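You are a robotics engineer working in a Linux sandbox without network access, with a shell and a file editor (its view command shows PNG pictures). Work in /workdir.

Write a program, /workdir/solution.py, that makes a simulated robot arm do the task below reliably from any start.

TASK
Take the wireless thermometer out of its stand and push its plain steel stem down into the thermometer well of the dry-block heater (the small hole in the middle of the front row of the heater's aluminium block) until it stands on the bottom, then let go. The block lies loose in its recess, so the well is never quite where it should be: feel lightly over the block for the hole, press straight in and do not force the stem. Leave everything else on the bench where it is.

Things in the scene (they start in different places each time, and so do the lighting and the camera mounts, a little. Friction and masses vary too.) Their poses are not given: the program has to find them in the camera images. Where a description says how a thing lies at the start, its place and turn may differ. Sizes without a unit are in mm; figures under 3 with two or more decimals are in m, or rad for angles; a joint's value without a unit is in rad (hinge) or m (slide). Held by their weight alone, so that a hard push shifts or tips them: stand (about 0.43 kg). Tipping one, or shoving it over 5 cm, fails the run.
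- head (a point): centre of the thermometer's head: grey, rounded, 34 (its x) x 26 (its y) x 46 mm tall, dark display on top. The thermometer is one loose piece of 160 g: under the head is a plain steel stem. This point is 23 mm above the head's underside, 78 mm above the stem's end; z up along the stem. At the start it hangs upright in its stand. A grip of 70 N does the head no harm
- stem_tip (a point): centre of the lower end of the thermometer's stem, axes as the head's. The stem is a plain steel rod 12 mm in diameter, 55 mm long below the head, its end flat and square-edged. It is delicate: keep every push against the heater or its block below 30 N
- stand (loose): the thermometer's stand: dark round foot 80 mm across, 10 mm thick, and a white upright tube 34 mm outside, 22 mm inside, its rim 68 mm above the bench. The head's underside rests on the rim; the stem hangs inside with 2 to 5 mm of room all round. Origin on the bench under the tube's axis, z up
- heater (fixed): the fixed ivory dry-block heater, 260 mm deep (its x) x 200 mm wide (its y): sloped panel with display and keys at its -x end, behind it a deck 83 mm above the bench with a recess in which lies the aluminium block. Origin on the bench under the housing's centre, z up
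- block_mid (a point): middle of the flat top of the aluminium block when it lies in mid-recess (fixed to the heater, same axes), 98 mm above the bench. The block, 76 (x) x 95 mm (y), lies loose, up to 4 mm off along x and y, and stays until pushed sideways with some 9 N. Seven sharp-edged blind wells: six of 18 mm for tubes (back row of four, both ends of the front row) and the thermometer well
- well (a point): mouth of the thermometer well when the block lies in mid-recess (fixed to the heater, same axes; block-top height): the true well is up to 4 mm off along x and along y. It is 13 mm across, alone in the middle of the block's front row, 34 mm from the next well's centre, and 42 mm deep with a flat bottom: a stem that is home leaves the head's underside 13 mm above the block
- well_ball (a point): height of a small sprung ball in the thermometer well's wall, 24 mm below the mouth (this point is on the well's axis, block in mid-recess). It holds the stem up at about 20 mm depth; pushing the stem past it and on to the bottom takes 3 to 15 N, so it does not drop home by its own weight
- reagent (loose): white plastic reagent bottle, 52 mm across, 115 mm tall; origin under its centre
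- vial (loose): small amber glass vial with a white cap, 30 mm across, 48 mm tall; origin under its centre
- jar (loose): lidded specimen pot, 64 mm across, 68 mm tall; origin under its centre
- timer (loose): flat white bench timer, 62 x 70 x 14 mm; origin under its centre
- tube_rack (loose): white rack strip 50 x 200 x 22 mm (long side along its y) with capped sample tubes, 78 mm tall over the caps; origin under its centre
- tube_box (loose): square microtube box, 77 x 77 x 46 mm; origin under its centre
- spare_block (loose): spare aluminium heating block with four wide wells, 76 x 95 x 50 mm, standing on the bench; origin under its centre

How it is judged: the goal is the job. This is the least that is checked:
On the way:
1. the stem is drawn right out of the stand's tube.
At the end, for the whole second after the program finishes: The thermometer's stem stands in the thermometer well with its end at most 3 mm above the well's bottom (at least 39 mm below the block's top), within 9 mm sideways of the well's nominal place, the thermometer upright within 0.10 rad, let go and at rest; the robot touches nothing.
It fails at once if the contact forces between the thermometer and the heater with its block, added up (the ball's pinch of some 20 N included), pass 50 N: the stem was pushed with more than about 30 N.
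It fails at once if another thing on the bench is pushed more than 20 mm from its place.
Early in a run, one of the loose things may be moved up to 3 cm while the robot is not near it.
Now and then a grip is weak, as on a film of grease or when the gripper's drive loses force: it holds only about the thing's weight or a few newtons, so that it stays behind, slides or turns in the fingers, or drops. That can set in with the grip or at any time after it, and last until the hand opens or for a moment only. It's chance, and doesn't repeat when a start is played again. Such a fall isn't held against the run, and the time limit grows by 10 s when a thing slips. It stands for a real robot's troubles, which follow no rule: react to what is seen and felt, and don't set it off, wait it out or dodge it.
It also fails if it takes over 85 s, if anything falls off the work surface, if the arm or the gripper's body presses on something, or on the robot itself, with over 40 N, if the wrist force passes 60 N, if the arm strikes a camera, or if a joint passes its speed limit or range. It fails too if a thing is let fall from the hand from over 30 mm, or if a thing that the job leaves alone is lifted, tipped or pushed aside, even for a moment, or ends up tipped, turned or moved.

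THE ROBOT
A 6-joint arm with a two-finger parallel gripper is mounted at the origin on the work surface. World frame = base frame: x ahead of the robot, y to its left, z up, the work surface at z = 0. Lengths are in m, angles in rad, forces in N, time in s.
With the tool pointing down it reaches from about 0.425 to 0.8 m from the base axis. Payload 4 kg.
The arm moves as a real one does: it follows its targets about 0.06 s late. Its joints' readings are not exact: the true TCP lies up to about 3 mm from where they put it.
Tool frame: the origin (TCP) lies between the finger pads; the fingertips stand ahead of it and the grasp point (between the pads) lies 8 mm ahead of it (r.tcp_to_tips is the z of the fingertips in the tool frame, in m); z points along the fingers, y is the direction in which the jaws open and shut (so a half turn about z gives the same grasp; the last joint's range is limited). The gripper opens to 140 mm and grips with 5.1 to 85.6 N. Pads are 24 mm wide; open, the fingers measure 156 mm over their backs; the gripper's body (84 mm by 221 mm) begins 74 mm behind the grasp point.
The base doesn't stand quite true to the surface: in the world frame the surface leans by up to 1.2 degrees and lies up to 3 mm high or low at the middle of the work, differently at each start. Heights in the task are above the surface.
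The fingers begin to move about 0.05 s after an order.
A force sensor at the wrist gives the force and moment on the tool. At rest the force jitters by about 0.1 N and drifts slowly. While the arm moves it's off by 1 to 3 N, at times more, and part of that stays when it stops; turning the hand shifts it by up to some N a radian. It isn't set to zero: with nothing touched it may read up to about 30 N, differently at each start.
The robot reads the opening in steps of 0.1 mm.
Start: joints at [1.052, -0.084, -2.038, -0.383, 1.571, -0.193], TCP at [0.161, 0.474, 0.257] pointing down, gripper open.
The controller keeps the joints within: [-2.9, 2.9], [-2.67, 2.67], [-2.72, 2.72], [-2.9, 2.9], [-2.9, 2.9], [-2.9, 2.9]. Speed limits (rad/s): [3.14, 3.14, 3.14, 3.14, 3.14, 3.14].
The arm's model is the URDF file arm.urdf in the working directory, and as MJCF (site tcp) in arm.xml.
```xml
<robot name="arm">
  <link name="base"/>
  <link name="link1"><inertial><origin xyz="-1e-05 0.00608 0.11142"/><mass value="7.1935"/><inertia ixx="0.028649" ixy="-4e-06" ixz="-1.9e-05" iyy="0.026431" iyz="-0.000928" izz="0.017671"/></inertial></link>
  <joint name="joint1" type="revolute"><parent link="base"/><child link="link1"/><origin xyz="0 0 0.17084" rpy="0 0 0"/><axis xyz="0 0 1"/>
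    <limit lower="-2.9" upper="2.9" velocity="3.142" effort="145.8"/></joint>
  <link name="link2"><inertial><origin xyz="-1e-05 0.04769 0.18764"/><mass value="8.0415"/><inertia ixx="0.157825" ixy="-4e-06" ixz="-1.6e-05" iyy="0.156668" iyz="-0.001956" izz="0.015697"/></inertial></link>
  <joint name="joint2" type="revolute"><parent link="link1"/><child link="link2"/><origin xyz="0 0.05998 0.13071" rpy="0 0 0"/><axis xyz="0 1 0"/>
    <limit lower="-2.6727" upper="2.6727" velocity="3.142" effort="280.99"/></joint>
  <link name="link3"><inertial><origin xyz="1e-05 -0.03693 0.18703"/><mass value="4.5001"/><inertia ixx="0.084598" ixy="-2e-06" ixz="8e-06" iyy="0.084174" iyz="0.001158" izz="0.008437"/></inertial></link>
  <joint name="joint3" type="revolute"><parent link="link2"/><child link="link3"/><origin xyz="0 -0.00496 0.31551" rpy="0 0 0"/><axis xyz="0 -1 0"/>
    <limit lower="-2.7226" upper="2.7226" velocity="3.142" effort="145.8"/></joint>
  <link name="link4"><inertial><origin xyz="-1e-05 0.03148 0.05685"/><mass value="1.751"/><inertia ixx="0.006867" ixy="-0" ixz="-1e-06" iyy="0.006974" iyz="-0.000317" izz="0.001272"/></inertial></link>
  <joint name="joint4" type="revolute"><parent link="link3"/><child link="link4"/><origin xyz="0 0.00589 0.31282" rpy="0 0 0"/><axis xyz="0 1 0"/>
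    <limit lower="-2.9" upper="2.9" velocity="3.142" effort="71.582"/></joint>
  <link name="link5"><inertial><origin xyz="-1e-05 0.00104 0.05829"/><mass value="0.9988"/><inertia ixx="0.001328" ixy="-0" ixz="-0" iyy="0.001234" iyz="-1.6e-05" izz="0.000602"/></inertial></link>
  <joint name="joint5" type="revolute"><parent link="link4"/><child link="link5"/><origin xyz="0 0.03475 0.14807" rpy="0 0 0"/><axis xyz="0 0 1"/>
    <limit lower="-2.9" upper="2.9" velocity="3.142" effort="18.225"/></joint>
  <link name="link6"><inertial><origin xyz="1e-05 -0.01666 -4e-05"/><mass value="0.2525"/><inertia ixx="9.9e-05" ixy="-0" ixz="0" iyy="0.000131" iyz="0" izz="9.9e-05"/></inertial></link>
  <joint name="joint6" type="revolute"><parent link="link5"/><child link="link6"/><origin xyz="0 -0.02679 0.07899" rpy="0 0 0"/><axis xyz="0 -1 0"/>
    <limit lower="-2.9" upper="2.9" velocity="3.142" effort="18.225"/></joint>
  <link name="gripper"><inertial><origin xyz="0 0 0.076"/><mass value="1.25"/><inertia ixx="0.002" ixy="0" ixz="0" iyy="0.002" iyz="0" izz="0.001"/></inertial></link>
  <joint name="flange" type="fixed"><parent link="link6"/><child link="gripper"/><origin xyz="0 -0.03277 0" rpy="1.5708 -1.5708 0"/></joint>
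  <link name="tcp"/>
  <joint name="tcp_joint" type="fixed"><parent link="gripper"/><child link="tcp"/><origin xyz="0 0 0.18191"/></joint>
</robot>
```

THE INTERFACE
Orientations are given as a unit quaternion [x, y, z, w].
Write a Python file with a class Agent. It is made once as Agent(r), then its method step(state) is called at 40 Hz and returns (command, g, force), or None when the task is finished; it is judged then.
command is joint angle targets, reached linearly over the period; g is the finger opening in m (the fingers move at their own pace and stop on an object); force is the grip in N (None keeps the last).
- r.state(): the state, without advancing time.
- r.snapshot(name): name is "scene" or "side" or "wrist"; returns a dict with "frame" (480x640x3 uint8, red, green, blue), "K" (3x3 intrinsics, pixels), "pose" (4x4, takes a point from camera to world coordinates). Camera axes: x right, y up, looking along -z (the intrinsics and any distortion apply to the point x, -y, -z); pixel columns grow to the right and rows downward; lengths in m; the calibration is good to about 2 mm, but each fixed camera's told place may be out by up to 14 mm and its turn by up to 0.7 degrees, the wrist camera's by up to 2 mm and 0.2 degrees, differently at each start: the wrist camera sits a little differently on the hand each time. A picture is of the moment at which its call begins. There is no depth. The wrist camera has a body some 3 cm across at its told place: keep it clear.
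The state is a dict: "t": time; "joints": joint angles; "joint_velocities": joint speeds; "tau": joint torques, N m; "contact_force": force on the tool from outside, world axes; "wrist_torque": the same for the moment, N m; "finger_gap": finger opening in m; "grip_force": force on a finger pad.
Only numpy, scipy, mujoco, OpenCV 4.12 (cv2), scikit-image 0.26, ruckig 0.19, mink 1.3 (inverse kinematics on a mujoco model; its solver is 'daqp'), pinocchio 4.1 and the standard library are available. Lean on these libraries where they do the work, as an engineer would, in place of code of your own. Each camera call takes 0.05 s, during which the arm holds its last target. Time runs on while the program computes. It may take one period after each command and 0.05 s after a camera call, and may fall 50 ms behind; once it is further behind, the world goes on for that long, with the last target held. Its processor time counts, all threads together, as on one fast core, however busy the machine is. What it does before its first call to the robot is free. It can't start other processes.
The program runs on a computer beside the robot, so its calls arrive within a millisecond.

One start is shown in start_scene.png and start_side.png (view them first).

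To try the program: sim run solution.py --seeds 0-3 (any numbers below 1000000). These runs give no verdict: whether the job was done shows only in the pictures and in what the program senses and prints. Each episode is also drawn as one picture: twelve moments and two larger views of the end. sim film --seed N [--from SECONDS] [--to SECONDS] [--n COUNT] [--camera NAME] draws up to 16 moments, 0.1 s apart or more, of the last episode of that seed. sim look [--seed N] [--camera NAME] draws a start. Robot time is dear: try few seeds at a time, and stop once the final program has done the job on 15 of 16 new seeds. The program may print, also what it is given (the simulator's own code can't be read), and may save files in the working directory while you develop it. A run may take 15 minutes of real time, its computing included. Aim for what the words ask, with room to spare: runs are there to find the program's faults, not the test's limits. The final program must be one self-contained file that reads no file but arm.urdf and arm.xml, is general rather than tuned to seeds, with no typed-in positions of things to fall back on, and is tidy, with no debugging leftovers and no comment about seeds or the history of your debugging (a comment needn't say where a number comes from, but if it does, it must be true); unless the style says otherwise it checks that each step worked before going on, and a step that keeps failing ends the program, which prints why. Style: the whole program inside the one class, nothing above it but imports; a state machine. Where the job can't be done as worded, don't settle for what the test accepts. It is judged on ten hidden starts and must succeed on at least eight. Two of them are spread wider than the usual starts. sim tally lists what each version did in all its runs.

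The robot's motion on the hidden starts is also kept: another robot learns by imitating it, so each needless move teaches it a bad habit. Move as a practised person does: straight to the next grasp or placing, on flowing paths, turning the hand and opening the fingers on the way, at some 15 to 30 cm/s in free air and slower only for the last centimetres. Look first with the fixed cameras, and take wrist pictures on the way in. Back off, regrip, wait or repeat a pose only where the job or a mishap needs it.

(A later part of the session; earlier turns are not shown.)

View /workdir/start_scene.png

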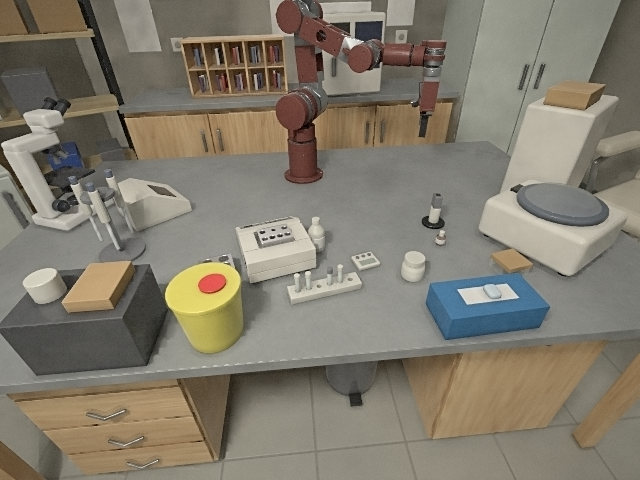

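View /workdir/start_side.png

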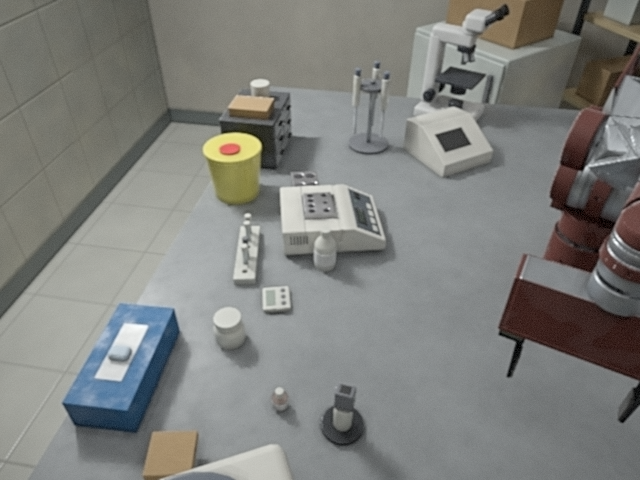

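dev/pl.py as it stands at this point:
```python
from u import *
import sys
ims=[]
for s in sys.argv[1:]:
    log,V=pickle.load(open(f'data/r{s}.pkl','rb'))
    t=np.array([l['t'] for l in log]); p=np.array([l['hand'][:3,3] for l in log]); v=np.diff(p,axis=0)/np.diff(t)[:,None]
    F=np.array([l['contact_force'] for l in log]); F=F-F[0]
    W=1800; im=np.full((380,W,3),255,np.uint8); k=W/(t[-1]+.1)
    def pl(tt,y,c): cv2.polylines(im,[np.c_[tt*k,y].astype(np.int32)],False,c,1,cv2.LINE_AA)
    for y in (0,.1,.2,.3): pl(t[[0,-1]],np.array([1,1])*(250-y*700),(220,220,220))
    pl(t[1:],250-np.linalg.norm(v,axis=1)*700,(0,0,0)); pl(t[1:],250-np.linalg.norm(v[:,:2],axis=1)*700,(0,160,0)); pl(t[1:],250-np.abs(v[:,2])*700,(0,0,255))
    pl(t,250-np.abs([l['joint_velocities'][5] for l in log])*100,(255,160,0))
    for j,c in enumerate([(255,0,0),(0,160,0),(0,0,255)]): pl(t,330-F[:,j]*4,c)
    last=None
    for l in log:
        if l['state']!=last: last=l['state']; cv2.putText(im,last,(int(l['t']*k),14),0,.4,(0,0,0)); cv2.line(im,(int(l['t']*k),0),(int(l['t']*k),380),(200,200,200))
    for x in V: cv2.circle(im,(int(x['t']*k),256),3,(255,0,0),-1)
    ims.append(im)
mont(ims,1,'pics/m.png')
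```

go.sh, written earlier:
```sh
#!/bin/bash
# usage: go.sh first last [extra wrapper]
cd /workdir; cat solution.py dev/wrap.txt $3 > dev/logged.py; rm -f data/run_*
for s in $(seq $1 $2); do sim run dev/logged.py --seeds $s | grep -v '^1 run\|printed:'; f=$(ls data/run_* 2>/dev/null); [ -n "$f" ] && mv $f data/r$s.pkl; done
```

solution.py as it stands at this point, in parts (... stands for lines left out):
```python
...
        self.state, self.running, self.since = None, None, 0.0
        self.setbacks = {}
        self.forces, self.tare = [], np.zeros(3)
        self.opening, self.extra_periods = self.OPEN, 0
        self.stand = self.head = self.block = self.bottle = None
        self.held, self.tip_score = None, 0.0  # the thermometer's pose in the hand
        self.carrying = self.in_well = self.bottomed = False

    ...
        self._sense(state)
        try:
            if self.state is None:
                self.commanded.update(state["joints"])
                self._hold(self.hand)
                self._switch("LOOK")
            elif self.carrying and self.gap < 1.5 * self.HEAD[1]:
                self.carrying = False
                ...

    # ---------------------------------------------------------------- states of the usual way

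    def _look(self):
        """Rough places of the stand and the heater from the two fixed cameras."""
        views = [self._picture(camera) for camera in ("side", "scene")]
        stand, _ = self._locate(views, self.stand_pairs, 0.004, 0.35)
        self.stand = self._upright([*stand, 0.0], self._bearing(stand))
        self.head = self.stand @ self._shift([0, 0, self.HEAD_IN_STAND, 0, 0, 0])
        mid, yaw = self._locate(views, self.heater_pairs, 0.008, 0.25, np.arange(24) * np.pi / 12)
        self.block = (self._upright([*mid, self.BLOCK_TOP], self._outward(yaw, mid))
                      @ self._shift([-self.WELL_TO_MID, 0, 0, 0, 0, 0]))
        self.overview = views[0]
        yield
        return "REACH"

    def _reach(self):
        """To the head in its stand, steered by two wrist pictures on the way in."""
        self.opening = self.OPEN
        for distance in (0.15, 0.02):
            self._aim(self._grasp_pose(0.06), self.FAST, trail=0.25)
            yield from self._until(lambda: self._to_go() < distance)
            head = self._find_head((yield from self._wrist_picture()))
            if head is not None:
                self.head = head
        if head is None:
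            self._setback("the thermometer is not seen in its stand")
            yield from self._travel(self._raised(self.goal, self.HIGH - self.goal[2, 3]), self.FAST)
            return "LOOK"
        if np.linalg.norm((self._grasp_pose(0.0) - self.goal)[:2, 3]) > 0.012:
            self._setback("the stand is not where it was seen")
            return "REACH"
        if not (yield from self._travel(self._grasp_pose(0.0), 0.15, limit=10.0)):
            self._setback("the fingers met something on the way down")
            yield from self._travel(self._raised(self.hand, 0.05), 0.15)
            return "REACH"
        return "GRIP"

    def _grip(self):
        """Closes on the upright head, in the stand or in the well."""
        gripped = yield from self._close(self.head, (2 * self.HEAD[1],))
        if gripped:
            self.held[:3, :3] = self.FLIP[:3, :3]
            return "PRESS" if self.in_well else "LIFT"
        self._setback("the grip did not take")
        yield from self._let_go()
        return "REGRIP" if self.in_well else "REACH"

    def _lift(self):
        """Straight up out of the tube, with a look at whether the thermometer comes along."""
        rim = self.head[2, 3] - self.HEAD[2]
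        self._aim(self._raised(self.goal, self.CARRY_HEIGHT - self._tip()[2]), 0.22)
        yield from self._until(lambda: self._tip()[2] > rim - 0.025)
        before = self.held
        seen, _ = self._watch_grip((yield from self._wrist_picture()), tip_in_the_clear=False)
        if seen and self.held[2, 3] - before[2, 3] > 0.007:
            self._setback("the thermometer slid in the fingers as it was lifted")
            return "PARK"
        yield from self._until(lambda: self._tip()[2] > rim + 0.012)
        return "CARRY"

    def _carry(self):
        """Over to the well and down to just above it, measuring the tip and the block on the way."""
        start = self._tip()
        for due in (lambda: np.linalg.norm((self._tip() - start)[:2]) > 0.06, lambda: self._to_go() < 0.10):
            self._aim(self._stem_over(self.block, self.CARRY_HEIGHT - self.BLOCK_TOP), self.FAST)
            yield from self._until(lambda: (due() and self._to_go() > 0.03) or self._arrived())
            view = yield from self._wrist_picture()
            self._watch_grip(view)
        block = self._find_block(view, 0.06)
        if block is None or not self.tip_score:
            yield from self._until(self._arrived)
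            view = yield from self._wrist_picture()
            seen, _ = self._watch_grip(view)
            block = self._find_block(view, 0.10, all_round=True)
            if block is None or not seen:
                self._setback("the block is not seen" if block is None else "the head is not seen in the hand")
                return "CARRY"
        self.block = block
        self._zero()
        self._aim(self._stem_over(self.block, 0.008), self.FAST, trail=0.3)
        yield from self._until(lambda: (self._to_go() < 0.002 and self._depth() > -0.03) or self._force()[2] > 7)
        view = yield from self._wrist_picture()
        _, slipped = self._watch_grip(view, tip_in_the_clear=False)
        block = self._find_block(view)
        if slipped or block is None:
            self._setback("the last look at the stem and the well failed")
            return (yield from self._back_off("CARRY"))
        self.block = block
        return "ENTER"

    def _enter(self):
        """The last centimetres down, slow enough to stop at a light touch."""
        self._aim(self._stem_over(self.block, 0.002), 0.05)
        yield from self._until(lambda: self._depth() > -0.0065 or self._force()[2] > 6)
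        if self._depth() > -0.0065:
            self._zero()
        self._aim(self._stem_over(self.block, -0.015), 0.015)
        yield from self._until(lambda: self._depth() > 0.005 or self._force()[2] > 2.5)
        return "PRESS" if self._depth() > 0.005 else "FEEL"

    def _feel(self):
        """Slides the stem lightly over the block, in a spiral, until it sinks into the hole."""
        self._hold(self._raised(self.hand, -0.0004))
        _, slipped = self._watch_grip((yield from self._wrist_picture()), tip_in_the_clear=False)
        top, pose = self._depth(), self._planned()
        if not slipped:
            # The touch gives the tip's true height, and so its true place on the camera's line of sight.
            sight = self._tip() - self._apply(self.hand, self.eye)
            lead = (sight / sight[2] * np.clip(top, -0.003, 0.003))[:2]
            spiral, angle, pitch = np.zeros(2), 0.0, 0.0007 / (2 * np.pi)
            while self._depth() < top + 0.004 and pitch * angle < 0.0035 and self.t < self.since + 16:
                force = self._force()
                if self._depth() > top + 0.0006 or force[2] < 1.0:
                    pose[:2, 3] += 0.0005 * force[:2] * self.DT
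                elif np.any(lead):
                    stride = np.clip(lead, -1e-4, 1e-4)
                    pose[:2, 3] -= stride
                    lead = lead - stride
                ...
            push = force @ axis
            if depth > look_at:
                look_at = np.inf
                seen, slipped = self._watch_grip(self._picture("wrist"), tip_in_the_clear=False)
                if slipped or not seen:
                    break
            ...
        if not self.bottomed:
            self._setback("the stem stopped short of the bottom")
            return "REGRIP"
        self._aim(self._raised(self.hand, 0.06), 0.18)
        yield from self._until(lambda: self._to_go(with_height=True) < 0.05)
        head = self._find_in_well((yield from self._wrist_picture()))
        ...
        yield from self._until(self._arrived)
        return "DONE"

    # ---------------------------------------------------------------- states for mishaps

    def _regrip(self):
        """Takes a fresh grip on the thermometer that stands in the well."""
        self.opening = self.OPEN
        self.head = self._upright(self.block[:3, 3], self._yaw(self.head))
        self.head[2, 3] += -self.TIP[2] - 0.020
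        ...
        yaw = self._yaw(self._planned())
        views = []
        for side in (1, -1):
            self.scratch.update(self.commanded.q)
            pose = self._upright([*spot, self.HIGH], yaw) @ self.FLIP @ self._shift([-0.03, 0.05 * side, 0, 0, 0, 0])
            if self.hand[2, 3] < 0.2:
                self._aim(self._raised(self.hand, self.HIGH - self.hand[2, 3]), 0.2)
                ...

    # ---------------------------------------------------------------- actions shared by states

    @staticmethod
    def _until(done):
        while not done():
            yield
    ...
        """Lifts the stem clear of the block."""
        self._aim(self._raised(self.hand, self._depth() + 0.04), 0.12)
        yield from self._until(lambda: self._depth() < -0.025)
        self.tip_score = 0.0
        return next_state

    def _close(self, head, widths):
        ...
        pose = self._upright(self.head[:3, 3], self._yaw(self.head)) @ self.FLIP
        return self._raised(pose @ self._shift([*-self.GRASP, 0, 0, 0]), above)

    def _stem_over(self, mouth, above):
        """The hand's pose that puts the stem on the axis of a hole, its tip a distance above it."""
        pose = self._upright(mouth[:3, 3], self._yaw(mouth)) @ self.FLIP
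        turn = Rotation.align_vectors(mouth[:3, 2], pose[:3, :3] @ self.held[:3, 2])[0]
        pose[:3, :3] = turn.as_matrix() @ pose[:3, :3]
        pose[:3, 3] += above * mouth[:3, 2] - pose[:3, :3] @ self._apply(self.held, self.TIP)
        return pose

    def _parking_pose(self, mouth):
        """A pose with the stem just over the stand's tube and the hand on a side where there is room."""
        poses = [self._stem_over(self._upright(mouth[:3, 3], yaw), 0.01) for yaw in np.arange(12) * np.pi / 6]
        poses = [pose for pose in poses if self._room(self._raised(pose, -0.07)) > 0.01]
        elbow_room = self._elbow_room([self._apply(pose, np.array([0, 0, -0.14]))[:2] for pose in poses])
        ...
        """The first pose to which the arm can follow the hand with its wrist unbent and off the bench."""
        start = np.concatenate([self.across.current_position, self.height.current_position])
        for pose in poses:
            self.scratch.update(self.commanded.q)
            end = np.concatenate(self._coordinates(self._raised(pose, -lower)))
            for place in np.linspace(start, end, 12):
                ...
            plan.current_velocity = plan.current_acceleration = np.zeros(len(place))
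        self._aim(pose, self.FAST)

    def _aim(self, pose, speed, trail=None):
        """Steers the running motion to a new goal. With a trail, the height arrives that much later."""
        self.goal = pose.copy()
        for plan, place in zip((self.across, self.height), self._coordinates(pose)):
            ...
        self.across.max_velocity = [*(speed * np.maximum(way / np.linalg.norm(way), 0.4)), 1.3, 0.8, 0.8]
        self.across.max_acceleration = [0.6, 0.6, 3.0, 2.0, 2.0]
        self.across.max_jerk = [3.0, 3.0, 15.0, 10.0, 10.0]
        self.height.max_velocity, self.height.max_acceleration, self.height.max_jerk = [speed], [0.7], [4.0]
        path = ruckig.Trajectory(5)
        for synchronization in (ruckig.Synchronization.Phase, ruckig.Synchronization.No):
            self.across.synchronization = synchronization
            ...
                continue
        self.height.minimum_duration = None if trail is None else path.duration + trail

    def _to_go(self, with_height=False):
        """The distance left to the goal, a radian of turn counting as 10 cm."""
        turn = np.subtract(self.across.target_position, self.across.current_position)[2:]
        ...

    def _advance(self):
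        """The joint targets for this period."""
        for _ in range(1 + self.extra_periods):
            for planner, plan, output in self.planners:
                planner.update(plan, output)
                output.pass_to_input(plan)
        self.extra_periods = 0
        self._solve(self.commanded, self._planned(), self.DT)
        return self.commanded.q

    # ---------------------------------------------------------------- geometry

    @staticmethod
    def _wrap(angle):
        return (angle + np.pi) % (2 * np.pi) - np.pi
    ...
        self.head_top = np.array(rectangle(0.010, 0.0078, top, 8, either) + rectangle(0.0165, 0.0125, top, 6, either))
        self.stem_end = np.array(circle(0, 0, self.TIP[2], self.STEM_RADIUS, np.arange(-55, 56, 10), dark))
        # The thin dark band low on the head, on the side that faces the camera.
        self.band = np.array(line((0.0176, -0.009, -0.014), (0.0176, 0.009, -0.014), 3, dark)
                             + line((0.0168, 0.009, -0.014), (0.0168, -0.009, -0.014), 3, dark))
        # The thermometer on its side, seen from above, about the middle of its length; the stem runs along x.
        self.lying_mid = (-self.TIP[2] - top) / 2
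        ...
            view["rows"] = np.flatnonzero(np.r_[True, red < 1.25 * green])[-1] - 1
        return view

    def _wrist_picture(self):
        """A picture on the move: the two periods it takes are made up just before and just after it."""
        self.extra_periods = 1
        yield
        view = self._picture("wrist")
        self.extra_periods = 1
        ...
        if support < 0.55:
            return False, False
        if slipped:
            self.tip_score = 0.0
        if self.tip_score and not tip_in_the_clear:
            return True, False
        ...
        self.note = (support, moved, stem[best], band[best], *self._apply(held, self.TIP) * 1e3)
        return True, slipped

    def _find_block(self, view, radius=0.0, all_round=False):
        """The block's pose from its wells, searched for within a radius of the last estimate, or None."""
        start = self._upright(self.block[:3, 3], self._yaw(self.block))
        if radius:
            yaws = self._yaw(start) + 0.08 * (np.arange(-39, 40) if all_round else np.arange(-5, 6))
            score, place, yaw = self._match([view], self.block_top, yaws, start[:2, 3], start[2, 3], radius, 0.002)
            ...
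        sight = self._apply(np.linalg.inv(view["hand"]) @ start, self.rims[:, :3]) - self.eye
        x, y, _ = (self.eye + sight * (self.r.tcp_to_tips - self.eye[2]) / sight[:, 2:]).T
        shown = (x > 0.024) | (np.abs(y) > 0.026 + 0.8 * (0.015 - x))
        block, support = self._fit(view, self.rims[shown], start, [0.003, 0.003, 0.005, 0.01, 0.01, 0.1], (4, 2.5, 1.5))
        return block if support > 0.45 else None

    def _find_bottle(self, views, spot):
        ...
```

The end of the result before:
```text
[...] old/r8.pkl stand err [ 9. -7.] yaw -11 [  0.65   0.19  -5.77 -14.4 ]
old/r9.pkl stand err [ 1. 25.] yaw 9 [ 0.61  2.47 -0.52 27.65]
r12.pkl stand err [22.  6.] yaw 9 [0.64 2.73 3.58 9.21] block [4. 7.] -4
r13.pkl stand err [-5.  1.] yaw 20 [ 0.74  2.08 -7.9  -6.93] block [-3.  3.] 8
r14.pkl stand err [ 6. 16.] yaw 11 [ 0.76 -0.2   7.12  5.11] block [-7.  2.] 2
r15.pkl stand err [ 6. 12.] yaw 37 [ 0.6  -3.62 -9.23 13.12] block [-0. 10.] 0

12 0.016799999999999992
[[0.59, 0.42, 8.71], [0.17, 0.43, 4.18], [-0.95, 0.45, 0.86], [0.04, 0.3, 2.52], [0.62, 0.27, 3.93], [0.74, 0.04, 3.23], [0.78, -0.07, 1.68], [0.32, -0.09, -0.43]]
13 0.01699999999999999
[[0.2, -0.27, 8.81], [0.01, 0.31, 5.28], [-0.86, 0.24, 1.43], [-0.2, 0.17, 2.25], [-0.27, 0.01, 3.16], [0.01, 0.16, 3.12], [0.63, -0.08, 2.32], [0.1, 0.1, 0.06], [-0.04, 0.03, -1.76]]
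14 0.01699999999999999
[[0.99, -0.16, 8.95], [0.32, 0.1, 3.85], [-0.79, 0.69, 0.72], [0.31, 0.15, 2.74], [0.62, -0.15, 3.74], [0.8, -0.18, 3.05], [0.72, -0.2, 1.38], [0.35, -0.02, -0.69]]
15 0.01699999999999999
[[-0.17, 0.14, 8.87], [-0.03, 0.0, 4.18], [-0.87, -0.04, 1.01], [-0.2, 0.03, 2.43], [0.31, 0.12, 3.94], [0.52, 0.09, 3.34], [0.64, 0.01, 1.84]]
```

```bash
cd /workdir; cat > dev/ed.py <<'E'
class Ed:
    def __init__(s,p='/workdir/solution.py'): s.p=p; s.s=open(p).read()
    def sub(s,a,b,new):
        assert s.s.count(a)==1,(a,s.s.count(a)); i=s.s.index(a); j=s.s.index(b,i); s.s=s.s[:i]+new+s.s[j:]
    def rep(s,a,b,n=1):
        assert s.s.count(a)==n or (n==0 and a in s.s),(a,s.s.count(a)); s.s=s.s.replace(a,b)
    def save(s): open(s.p,'w').write(s.s)
E
cat > dev/p.py <<'E'
from ed import *
import re
e=Ed()
e.sub("    def _look(self):","    def _grip(self):",'''    def _look(self):
        """Rough poses of the thermometer and the heater from the two fixed cameras."""
        views = [self._picture(camera) for camera in ("side", "scene")]
        place, _ = self._locate(views, self.stand_pairs, 0.004, 0.35)
        score, top, yaw = self._match(views[:1], self.head_top, np.arange(16) * np.pi / 16, place,
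                                      self.HEAD_IN_STAND + self.HEAD[2], 0.03, 0.0015)
        place, yaw = (top[:2], yaw) if score > 0.5 else (place, self._bearing(place))
        self.stand = self._upright([*place, 0.0], self._outward(yaw, place))
        self.head = self._raised(self.stand, self.HEAD_IN_STAND)
        mid, yaw = self._locate(views, self.heater_pairs, 0.008, 0.25, np.arange(24) * np.pi / 12)
        self.block = (self._upright([*mid, self.BLOCK_TOP], self._outward(yaw, mid))
                      @ self._shift([-self.WELL_TO_MID, 0, 0, 0, 0, 0]))
        self.overview = views[0]
        self.commanded.update(self.r.state()["joints"])
        self._hold(self._tcp(self.commanded.q))
        yield
        return "REACH"

    def _reach(self):
        """To the head in its stand, steered by two wrist pictures as the hand slows down above it."""
        self.opening = self.OPEN
        for distance in (0.028, 0.007):
            self._aim(self._grasp_pose(0.06), self.FAST, trail=0.3)
            yield
            yield from self._until(lambda: self._to_go() < distance and self.hand[2, 3] < self.goal[2, 3] + 0.04)
            head = self._find_head(self._picture("wrist"))
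            if head is not None:
                self.head = head
        if head is None:
            self._setback("the thermometer is not seen in its stand")
            yield from self._travel(self._raised(self.goal, self.HIGH - self.goal[2, 3]), self.FAST)
            return "LOOK"
        if np.linalg.norm((self._grasp_pose(0.0) - self.goal)[:2, 3]) > 0.012:
            self._setback("the stand is not where it was seen")
            return "REACH"
        if not (yield from self._travel(self._grasp_pose(0.0), 0.15, limit=10.0)):
            self._setback("the fingers met something on the way down")
            yield from self._travel(self._raised(self.hand, 0.05), 0.15)
            return "REACH"
        return "GRIP"

''')
e.sub("    def _lift(self):","    def _feel(self):",'''    def _lift(self):
        """Straight up out of the tube and off towards the heater, with a look at the stem over the bare bench."""
        rim, gripped = self.head[2, 3] - self.HEAD[2], self.held
        self._aim(self._raised(self.goal, self.CARRY_HEIGHT - self._tip()[2]), 0.22)
        yield from self._until(lambda: self._tip()[2] > rim + 0.005)
        square = self._yaw(self.block)
        self.entry_yaw = square + np.clip(self._wrap(self._yaw(self.hand) - square), -0.1, 0.1)
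        self._aim(self._over_well(self.CARRY_HEIGHT - self.BLOCK_TOP), 0.14, rise=0.22)
        yield from self._until(lambda: self._tip()[2] > rim + 0.06 and self._clear_of_stand())
        self._watch_grip(self._picture("wrist"))
        if self.held[2, 3] - gripped[2, 3] > 0.007:
            self._setback("the thermometer slid in the fingers as it was lifted")
            return "PARK"
        return "CARRY"

    def _carry(self):
        """Over to the heater, finding the block as the hand slows down and starts to sink."""
        self._aim(self._over_well(self.CARRY_HEIGHT - self.BLOCK_TOP), self.FAST)
        yield
        yield from self._until(lambda: self._to_go() < 0.06)
        self._sink(0.04 if self._depth() < -0.04 else 0.0)
        yield from self._until(lambda: self._to_go() < 0.028)
        view = self._picture("wrist")
        seen, _ = self._watch_grip(view, tip_in_the_clear=self._to_go() > 0.012)
        block = self._find_block(view, 0.07, roughly=True)
        if block is None or not seen:
            yield from self._travel(self._over_well(0.07), 0.15)
            view = self._picture("wrist")
            seen, _ = self._watch_grip(view)
            block = self._find_block(view, 0.12, all_round=True)
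        if block is None or not seen:
            self._setback("the block is not seen" if block is None else "the head is not seen in the hand", allowed=2)
            return "CARRY"
        self.block = block
        return "ENTER"

    def _enter(self):
        """Down a funnel into the well: ever slower, and never lower than the aim allows."""
        looks, trim, touch = [0.030, 0.009], np.zeros(2), 7.0
        self._zero()
        while self._depth() < 0.005:
            height = -self._depth()
            pose = self._over_well(height)
            off = (self._apply(pose @ self.held, self.TIP) - self._tip())[:2]
            if self._force()[2] > touch:
                return "FEEL"
            if looks and height < looks[0] and np.linalg.norm(off) < 0.003:
                looks.pop(0)
                if not looks:
                    self._zero()
                    touch = 2.5
                view = self._picture("wrist")
                seen, _ = self._watch_grip(view, tip_in_the_clear=False)
                block = self._find_block(view, 0.01 if looks else 0.0)
                if block is None or not seen:
                    self._setback("the close look at the stem and the well failed")
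                    return (yield from self._back_off("CARRY"))
                self.block = block
            elif height > 0 and np.linalg.norm((pose - self._planned())[:2, 3] + trim) < 0.0004:
                trim = np.clip(trim + 0.08 * off, -0.001, 0.001)  # takes out the arm's tracking error
            pose[:2, 3] += trim
            floor = min(0.025, 3 * np.linalg.norm(off))
            aimed = not looks and (np.linalg.norm(off) < 0.0004 or not 0.0015 < height < 0.004)
            self._aim(pose, self.FAST)
            self._sink(np.clip(2.4 * (height - floor), 0.013 if aimed and floor < 0.006 else -0.05, 0.08))
            yield
        return "PRESS"

''')
e.sub("        self._aim(self._raised(self.hand, 0.06), 0.18)","    # ---------------------------------------------------------------- states for mishaps",'''        yield from self._travel(self._raised(self.hand, 0.055), 0.18)
        head = self._find_in_well(self._picture("wrist"))
        if head is None or self._depth(head) < self.WELL_DEPTH - 0.007:
            self._setback("the thermometer is not seen to be home")
            return "REGRIP"
        return "DONE"

''')
e.sub("    def _wrist_picture(self):","    @staticmethod\n    def _plan_view","")
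e.s=e.s.replace("(yield from self._wrist_picture())",'self._picture("wrist")').replace("yield from self._wrist_picture()",'self._picture("wrist")')
e.rep("        self.opening, self.extra_periods = self.OPEN, 0\n","        self.opening = self.OPEN\n")
e.sub("        for _ in range(1 + self.extra_periods):","        self._solve(self.commanded",'''        for planner, plan, output in self.planners:
            planner.update(plan, output)
            output.pass_to_input(plan)
''')
e.rep('''                self.commanded.update(state["joints"])
                self._hold(self.hand)
''','')
e.rep("        self.tip_score = 0.0\n        return next_state","        return next_state")
e.rep('''    def _aim(self, pose, speed, trail=None):
        """Steers the running motion to a new goal. With a trail, the height arrives that much later."""''','''    def _aim(self, pose, speed, rise=None, trail=None):
        """Steers the running motion to a new goal. The height may have its own speed, or trail by so many seconds."""''')
e.rep("        self.height.max_velocity, self.height.max_acceleration, self.height.max_jerk = [speed], [0.7], [4.0]\n",
"""        self.height.max_velocity, self.height.max_acceleration, self.height.max_jerk = [rise or speed], [0.7], [4.0]
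        self.height.control_interface, self.height.target_velocity = ruckig.ControlInterface.Position, [0.0]
""")
e.rep('''    def _to_go(self''','''    def _sink(self, speed):
        """Lets the hand sink steadily until the next aim."""
        self.height.control_interface, self.height.target_velocity = ruckig.ControlInterface.Velocity, [-speed]

    def _to_go(self''')
e.rep('''    def _parking_pose(''','''    def _over_well(self, above):
        return self._stem_over(self.block, self.entry_yaw, above)

    def _clear_of_stand(self):
        """Whether the wrist camera sees the stem's tip against the bench rather than against the stand."""
        tip, eye = self._tip(), self._apply(self.hand, self.eye)
        behind = [tip + (tip - eye) * (z - tip[2]) / (tip - eye)[2] for z in (0.0, self.HEAD_IN_STAND - self.HEAD[2])]
        return np.all(np.linalg.norm((behind - self.stand[:3, 3])[:, :2], axis=1) > [0.052, 0.027])

    def _parking_pose(''')
e.rep("def _stem_over(self, mouth, above):","def _stem_over(self, mouth, yaw, above):")
e.rep("pose = self._upright(mouth[:3, 3], self._yaw(mouth)) @ self.FLIP","pose = self._upright(mouth[:3, 3], yaw) @ self.FLIP")
e.rep("poses = [self._stem_over(self._upright(mouth[:3, 3], yaw), 0.01) for yaw in np.arange(12) * np.pi / 6]",
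      "poses = [self._stem_over(mouth, self.across.current_position[2] + turn, 0.01) for turn in np.arange(12) * np.pi / 6]")
e.rep("(0.0176, -0.009, -0.014), (0.0176, 0.009, -0.014)","(0.01735, -0.009, -0.014), (0.01735, 0.009, -0.014)")
e.rep("(0.0168, 0.009, -0.014), (0.0168, -0.009, -0.014)","(0.01655, 0.009, -0.014), (0.01655, -0.009, -0.014)")
e.rep("radius=0.0, all_round=False):","radius=0.0, all_round=False, roughly=False):")
e.rep('''        block, support = self._fit(view, self.rims[shown], start, [0.003, 0.003, 0.005, 0.01, 0.01, 0.1], (4, 2.5, 1.5))
        return block if support > 0.45 else None''','''        lean = 0.002 if roughly else 0.01
        block, support = self._fit(view, self.rims[shown], start, [0.003, 0.003, 0.005, lean, lean, 0.1], (4, 2.5, 1.5))
        return block if support > 0.55 else start if roughly else None''')
e.rep('''        start = self._upright(self.block[:3, 3], self._yaw(self.block))
        if radius:''','''        start = self.block
        if radius:''')
e.rep("        self.stand = self.head = self.block = self.bottle = None\n","        self.stand = self.head = self.block = self.bottle = self.overview = self.eye = self.entry_yaw = None\n")
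e.rep("            self.scratch.update(self.commanded.q)\n            pose = self._upright([*spot","            pose = self._upright([*spot")
e.save()
E
python dev/p.py; dev/go.sh 15 18; python dev/pl.py 15 16 17 18
```

View /workdir/pics/m.png

```text
seed 15: ran (11.65 s, 0.12 s of it while the program computed)
  peaks (forces smoothed over 0.04 s; joint_speed as a share of its limit): {'wrist_N': 11.75, 'joint_speed': 0.2}
    0.00 LOOK  gap 140.5 sq 0
    0.25 REACH  gap 140.5 sq 0
     2.33 head [613.31 220.14  81.65] axis [-0.01 -0.  ] yaw 37.5 sup 0.42 0 16ms
     2.75 head [610.48 223.04  86.19] axis [ 0.01 -0.01] yaw 34.1 sup 0.38 0 11ms
    3.48 GRIP  gap 61.9 sq 0
    3.77 LIFT  gap 25.8 sq 64
     4.75 held 10 [ 4.59 -1.75  0.75] axis [0.47 0.53] yaw -1.8 sup 1.00 [ 1.    4.76  0.26  0.51  3.95 -2.47 78.74] 6ms
    4.75 CARRY  gap 25.8 sq 64
     5.80 held 10 [ 4.59 -1.75  0.75] axis [0.47 0.53] yaw -1.8 sup 1.00 [ 1.    0.31 -0.03  0.55  4.05 -3.34 79.37] 15ms
     5.80 block [533.97 -52.44  98.  ] axis [0. 0.] yaw -15.0 sup 0.47 0 22ms
    5.80 ENTER [ 2.08 34.96 52.18] gap 25.8 sq 64
     6.38 held 10 [ 4.59 -1.75  0.75] axis [0.47 0.53] yaw -1.8 sup 1.00 0 6ms
     6.38 block [531.82 -50.4   92.73] axis [-0.28 -0.7 ] yaw -15.3 sup 0.98 0 4ms
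     6.97 held 10 [ 4.59 -1.75  0.75] axis [0.47 0.53] yaw -1.8 sup 1.00 0 0ms
     6.97 block [531.82 -50.45  93.49] axis [-0.38 -0.45] yaw -15.3 sup 0.94 0 11ms
    8.05 PRESS [-0.11 -0.09 -5.28] gap 25.8 sq 64
     8.85 held 10 [ 4.59 -1.75  0.75] axis [0.47 0.53] yaw -1.8 sup 1.00 0 0ms
    9.50 RELEASE [  0.28  -0.21 -40.21] gap 25.9 sq 64
     10.30 inwell [532.51 -51.82 131.19] axis [-0.01 -0.  ] yaw -8.3 sup 1.00 40.30093363349591 11ms
    Done at 10.3 s: the thermometer stands on the bottom of the well.
seed 15 drawn, picture: /workdir/pics/film_33_15.png
seed 16: ran (12.72 s, 0.33 s of it while the program computed)
  peaks (forces smoothed over 0.04 s; joint_speed as a share of its limit): {'wrist_N': 14.04, 'joint_speed': 0.23}
    0.00 LOOK  gap 140.5 sq 0
    0.45 REACH  gap 140.5 sq 0
     1.70 head [405.23 419.45  89.34] axis [0.01 0.  ] yaw 21.1 sup 0.72 0 22ms
     1.88 head [405.29 419.42  89.87] axis [0.01 0.01] yaw 21.1 sup 0.77 0 11ms
    2.73 GRIP  gap 61.9 sq 0
    3.02 LIFT  gap 25.8 sq 65
     4.10 held 10 [ 1.95 -0.42  6.98] axis [ 0.73 -0.56] yaw -0.3 sup 1.00 [ 1.    2.73  0.76  0.86  0.96  0.34 84.97] 12ms
    4.10 CARRY  gap 25.8 sq 65
     5.72 held 10 [ 1.95 -0.42  6.98] axis [ 0.73 -0.56] yaw -0.3 sup 0.92 [ 1.    0.6   0.51  0.67  1.03 -0.23 84.51] 7ms
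     5.72 block [450.32 -23.33 100.25] axis [0.06 0.05] yaw -4.9 sup 0.99 0 253ms
    5.72 ENTER [ 2.81 19.81 49.98] gap 25.8 sq 59
     6.28 held 10 [ 1.95 -0.42  6.98] axis [ 0.73 -0.56] yaw -0.3 sup 1.00 0 4ms
     6.28 block [450.11 -23.21 100.54] axis [0.24 0.47] yaw -4.8 sup 0.98 0 7ms
     6.78 held 10 [ 1.95 -0.42  6.98] axis [ 0.73 -0.56] yaw -0.3 sup 1.00 0 0ms
     6.78 block [450.04 -23.17 100.47] axis [0.14 0.61] yaw -4.8 sup 0.96 0 10ms
    7.83 PRESS [-0.1  -0.17 -5.26] gap 25.8 sq 59
     8.62 held 11 [ 2.49 -0.09  5.6 ] axis [-0.08 -0.53] yaw -0.0 sup 1.00 [ 1.    0.93  0.    0.33  2.6   0.63 83.6 ] 144ms
    8.62 RELEASE [  2.01  -0.44 -27.27] gap 25.8 sq 59
    8.8 s: the stem stopped short of the bottom
    8.82 REGRIP [  1.48   0.16 -28.04] gap 39.6 sq 0
     9.22 inwell [451.35 -23.   148.8 ] axis [-0.  0.] yaw 5.6 sup 1.00 29.66797553262672 8ms
    9.62 GRIP [  1.23   0.14 -25.6 ] gap 61.9 sq 0
    9.93 PRESS [  1.18   0.57 -29.67] gap 25.8 sq 65
    10.57 RELEASE [  1.66   0.54 -39.61] gap 25.8 sq 65
     11.38 inwell [451.19 -22.88 137.37] axis [-0. -0.] yaw 5.7 sup 1.00 41.090835024787204 7ms
    Done at 11.4 s: the thermometer stands on the bottom of the well.
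seed 16 drawn, picture: /workdir/pics/film_34_16.png
seed 17: ran (12.57 s, 0.77 s of it while the program computed)
  peaks (forces smoothed over 0.04 s; joint_speed as a share of its limit): {'wrist_N': 13.62, 'joint_speed': 0.35}
    0.00 LOOK  gap 140.5 sq 0
    0.89 REACH  gap 140.5 sq 0
     2.29 head [355.74 235.85  91.69] axis [-0.01 -0.  ] yaw -5.0 sup 0.58 0 23ms
     2.84 head [356.4  235.35  95.36] axis [-0. -0.] yaw -4.6 sup 0.65 0 11ms
    3.59 GRIP  gap 61.9 sq 0
    3.89 LIFT  gap 25.8 sq 65
     5.19 held 10 [ 0.93 -0.33  9.13] axis [0.12 0.35] yaw -0.2 sup 0.83 [ 1.    1.3   0.78  0.81  0.77 -0.8  87.13] 7ms
    5.19 CARRY  gap 25.8 sq 65
     6.64 held 10 [ 0.93 -0.33  9.13] axis [0.12 0.35] yaw -0.2 sup 0.92 [ 1.    0.37  0.3   0.61 -0.44 -1.05 88.04] 8ms
     6.64 block [ 535.73 -152.2    94.67] axis [-0.05 -0.08] yaw -4.2 sup 0.99 0 15ms
    6.64 ENTER [-15.25  15.54  52.97] gap 25.8 sq 65
     7.09 held 10 [ 0.93 -0.33  9.13] axis [0.12 0.35] yaw -0.2 sup 1.00 0 3ms
     7.09 block [ 535.52 -152.27   94.94] axis [-0.26 -0.38] yaw -4.2 sup 0.99 0 18ms
     7.67 held 10 [ 0.93 -0.33  9.13] axis [0.12 0.35] yaw -0.2 sup 1.00 0 3ms
     7.67 block [ 535.5  -152.25   95.06] axis [-0.54 -0.74] yaw -4.2 sup 0.99 0 12ms
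    8.87 PRESS [ 0.01  0.23 -5.07] gap 25.8 sq 65
     9.67 held 10 [ 0.93 -0.33  9.13] axis [0.12 0.35] yaw -0.2 sup 1.00 0 4ms
    10.42 RELEASE [  0.78  -0.29 -41.16] gap 25.8 sq 65
     11.22 inwell [ 535.36 -153.44  129.82] axis [ 0.01 -0.  ] yaw -5.1 sup 1.00 43.21622118202594 7ms
    Done at 11.2 s: the thermometer stands on the bottom of the well.
seed 17 drawn, picture: /workdir/pics/film_35_17.png
seed 18: ran (12.57 s, 0.25 s of it while the program computed)
  peaks (forces smoothed over 0.04 s; joint_speed as a share of its limit): {'wrist_N': 14.21, 'joint_speed': 0.2}
    0.00 LOOK  gap 140.5 sq 0
    0.38 REACH  gap 140.5 sq 0
     2.12 head [542.49 324.74  82.  ] axis [-0.02  0.01] yaw -3.4 sup 0.48 0 15ms
     2.58 head [542.92 325.55  90.69] axis [-0.01  0.  ] yaw -4.0 sup 0.60 0 13ms
    3.27 GRIP  gap 61.9 sq 0
    3.58 LIFT  gap 25.8 sq 65
     4.67 held 10 [3.96 0.49 2.21] axis [-0.36  0.47] yaw -0.3 sup 0.92 [ 0.92  1.78  0.98  0.96  4.45 -0.16 80.2 ] 15ms
    4.67 CARRY  gap 25.8 sq 65
     6.50 held 11 [2.28 0.05 6.72] axis [-0.65  0.48] yaw -0.0 sup 0.83 [ 0.83  0.81  0.71  0.75  3.16 -0.6  84.71] 71ms
     6.50 block [ 473.87 -206.06   95.11] axis [-0.03 -0.02] yaw -14.0 sup 0.85 0 23ms
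    6.50 ENTER [ 5.48 51.89 50.95] gap 25.8 sq 65
     7.12 held 10 [2.28 0.05 6.72] axis [-0.65  0.48] yaw -0.0 sup 0.83 0 3ms
     7.12 block [ 473.76 -204.81   96.32] axis [-1.28 -0.48] yaw -14.1 sup 0.96 0 12ms
     7.62 held 10 [2.28 0.05 6.72] axis [-0.65  0.48] yaw -0.0 sup 0.83 0 3ms
     7.62 block [ 473.82 -204.75   96.62] axis [-1.72 -0.3 ] yaw -14.0 sup 0.87 0 4ms
    8.65 PRESS [-0.19 -0.05 -5.01] gap 25.8 sq 65
     9.45 held 10 [2.28 0.05 6.72] axis [-0.65  0.48] yaw -0.0 sup 0.92 0 4ms
    10.43 RELEASE [ -0.16   0.06 -43.28] gap 25.8 sq 65
     11.22 inwell [ 472.46 -204.7   128.46] axis [-0.01 -0.  ] yaw -9.5 sup 1.00 46.09659602697429 7ms
    Done at 11.2 s: the thermometer stands on the bottom of the well.
seed 18 drawn, picture: /workdir/pics/film_36_18.png
```

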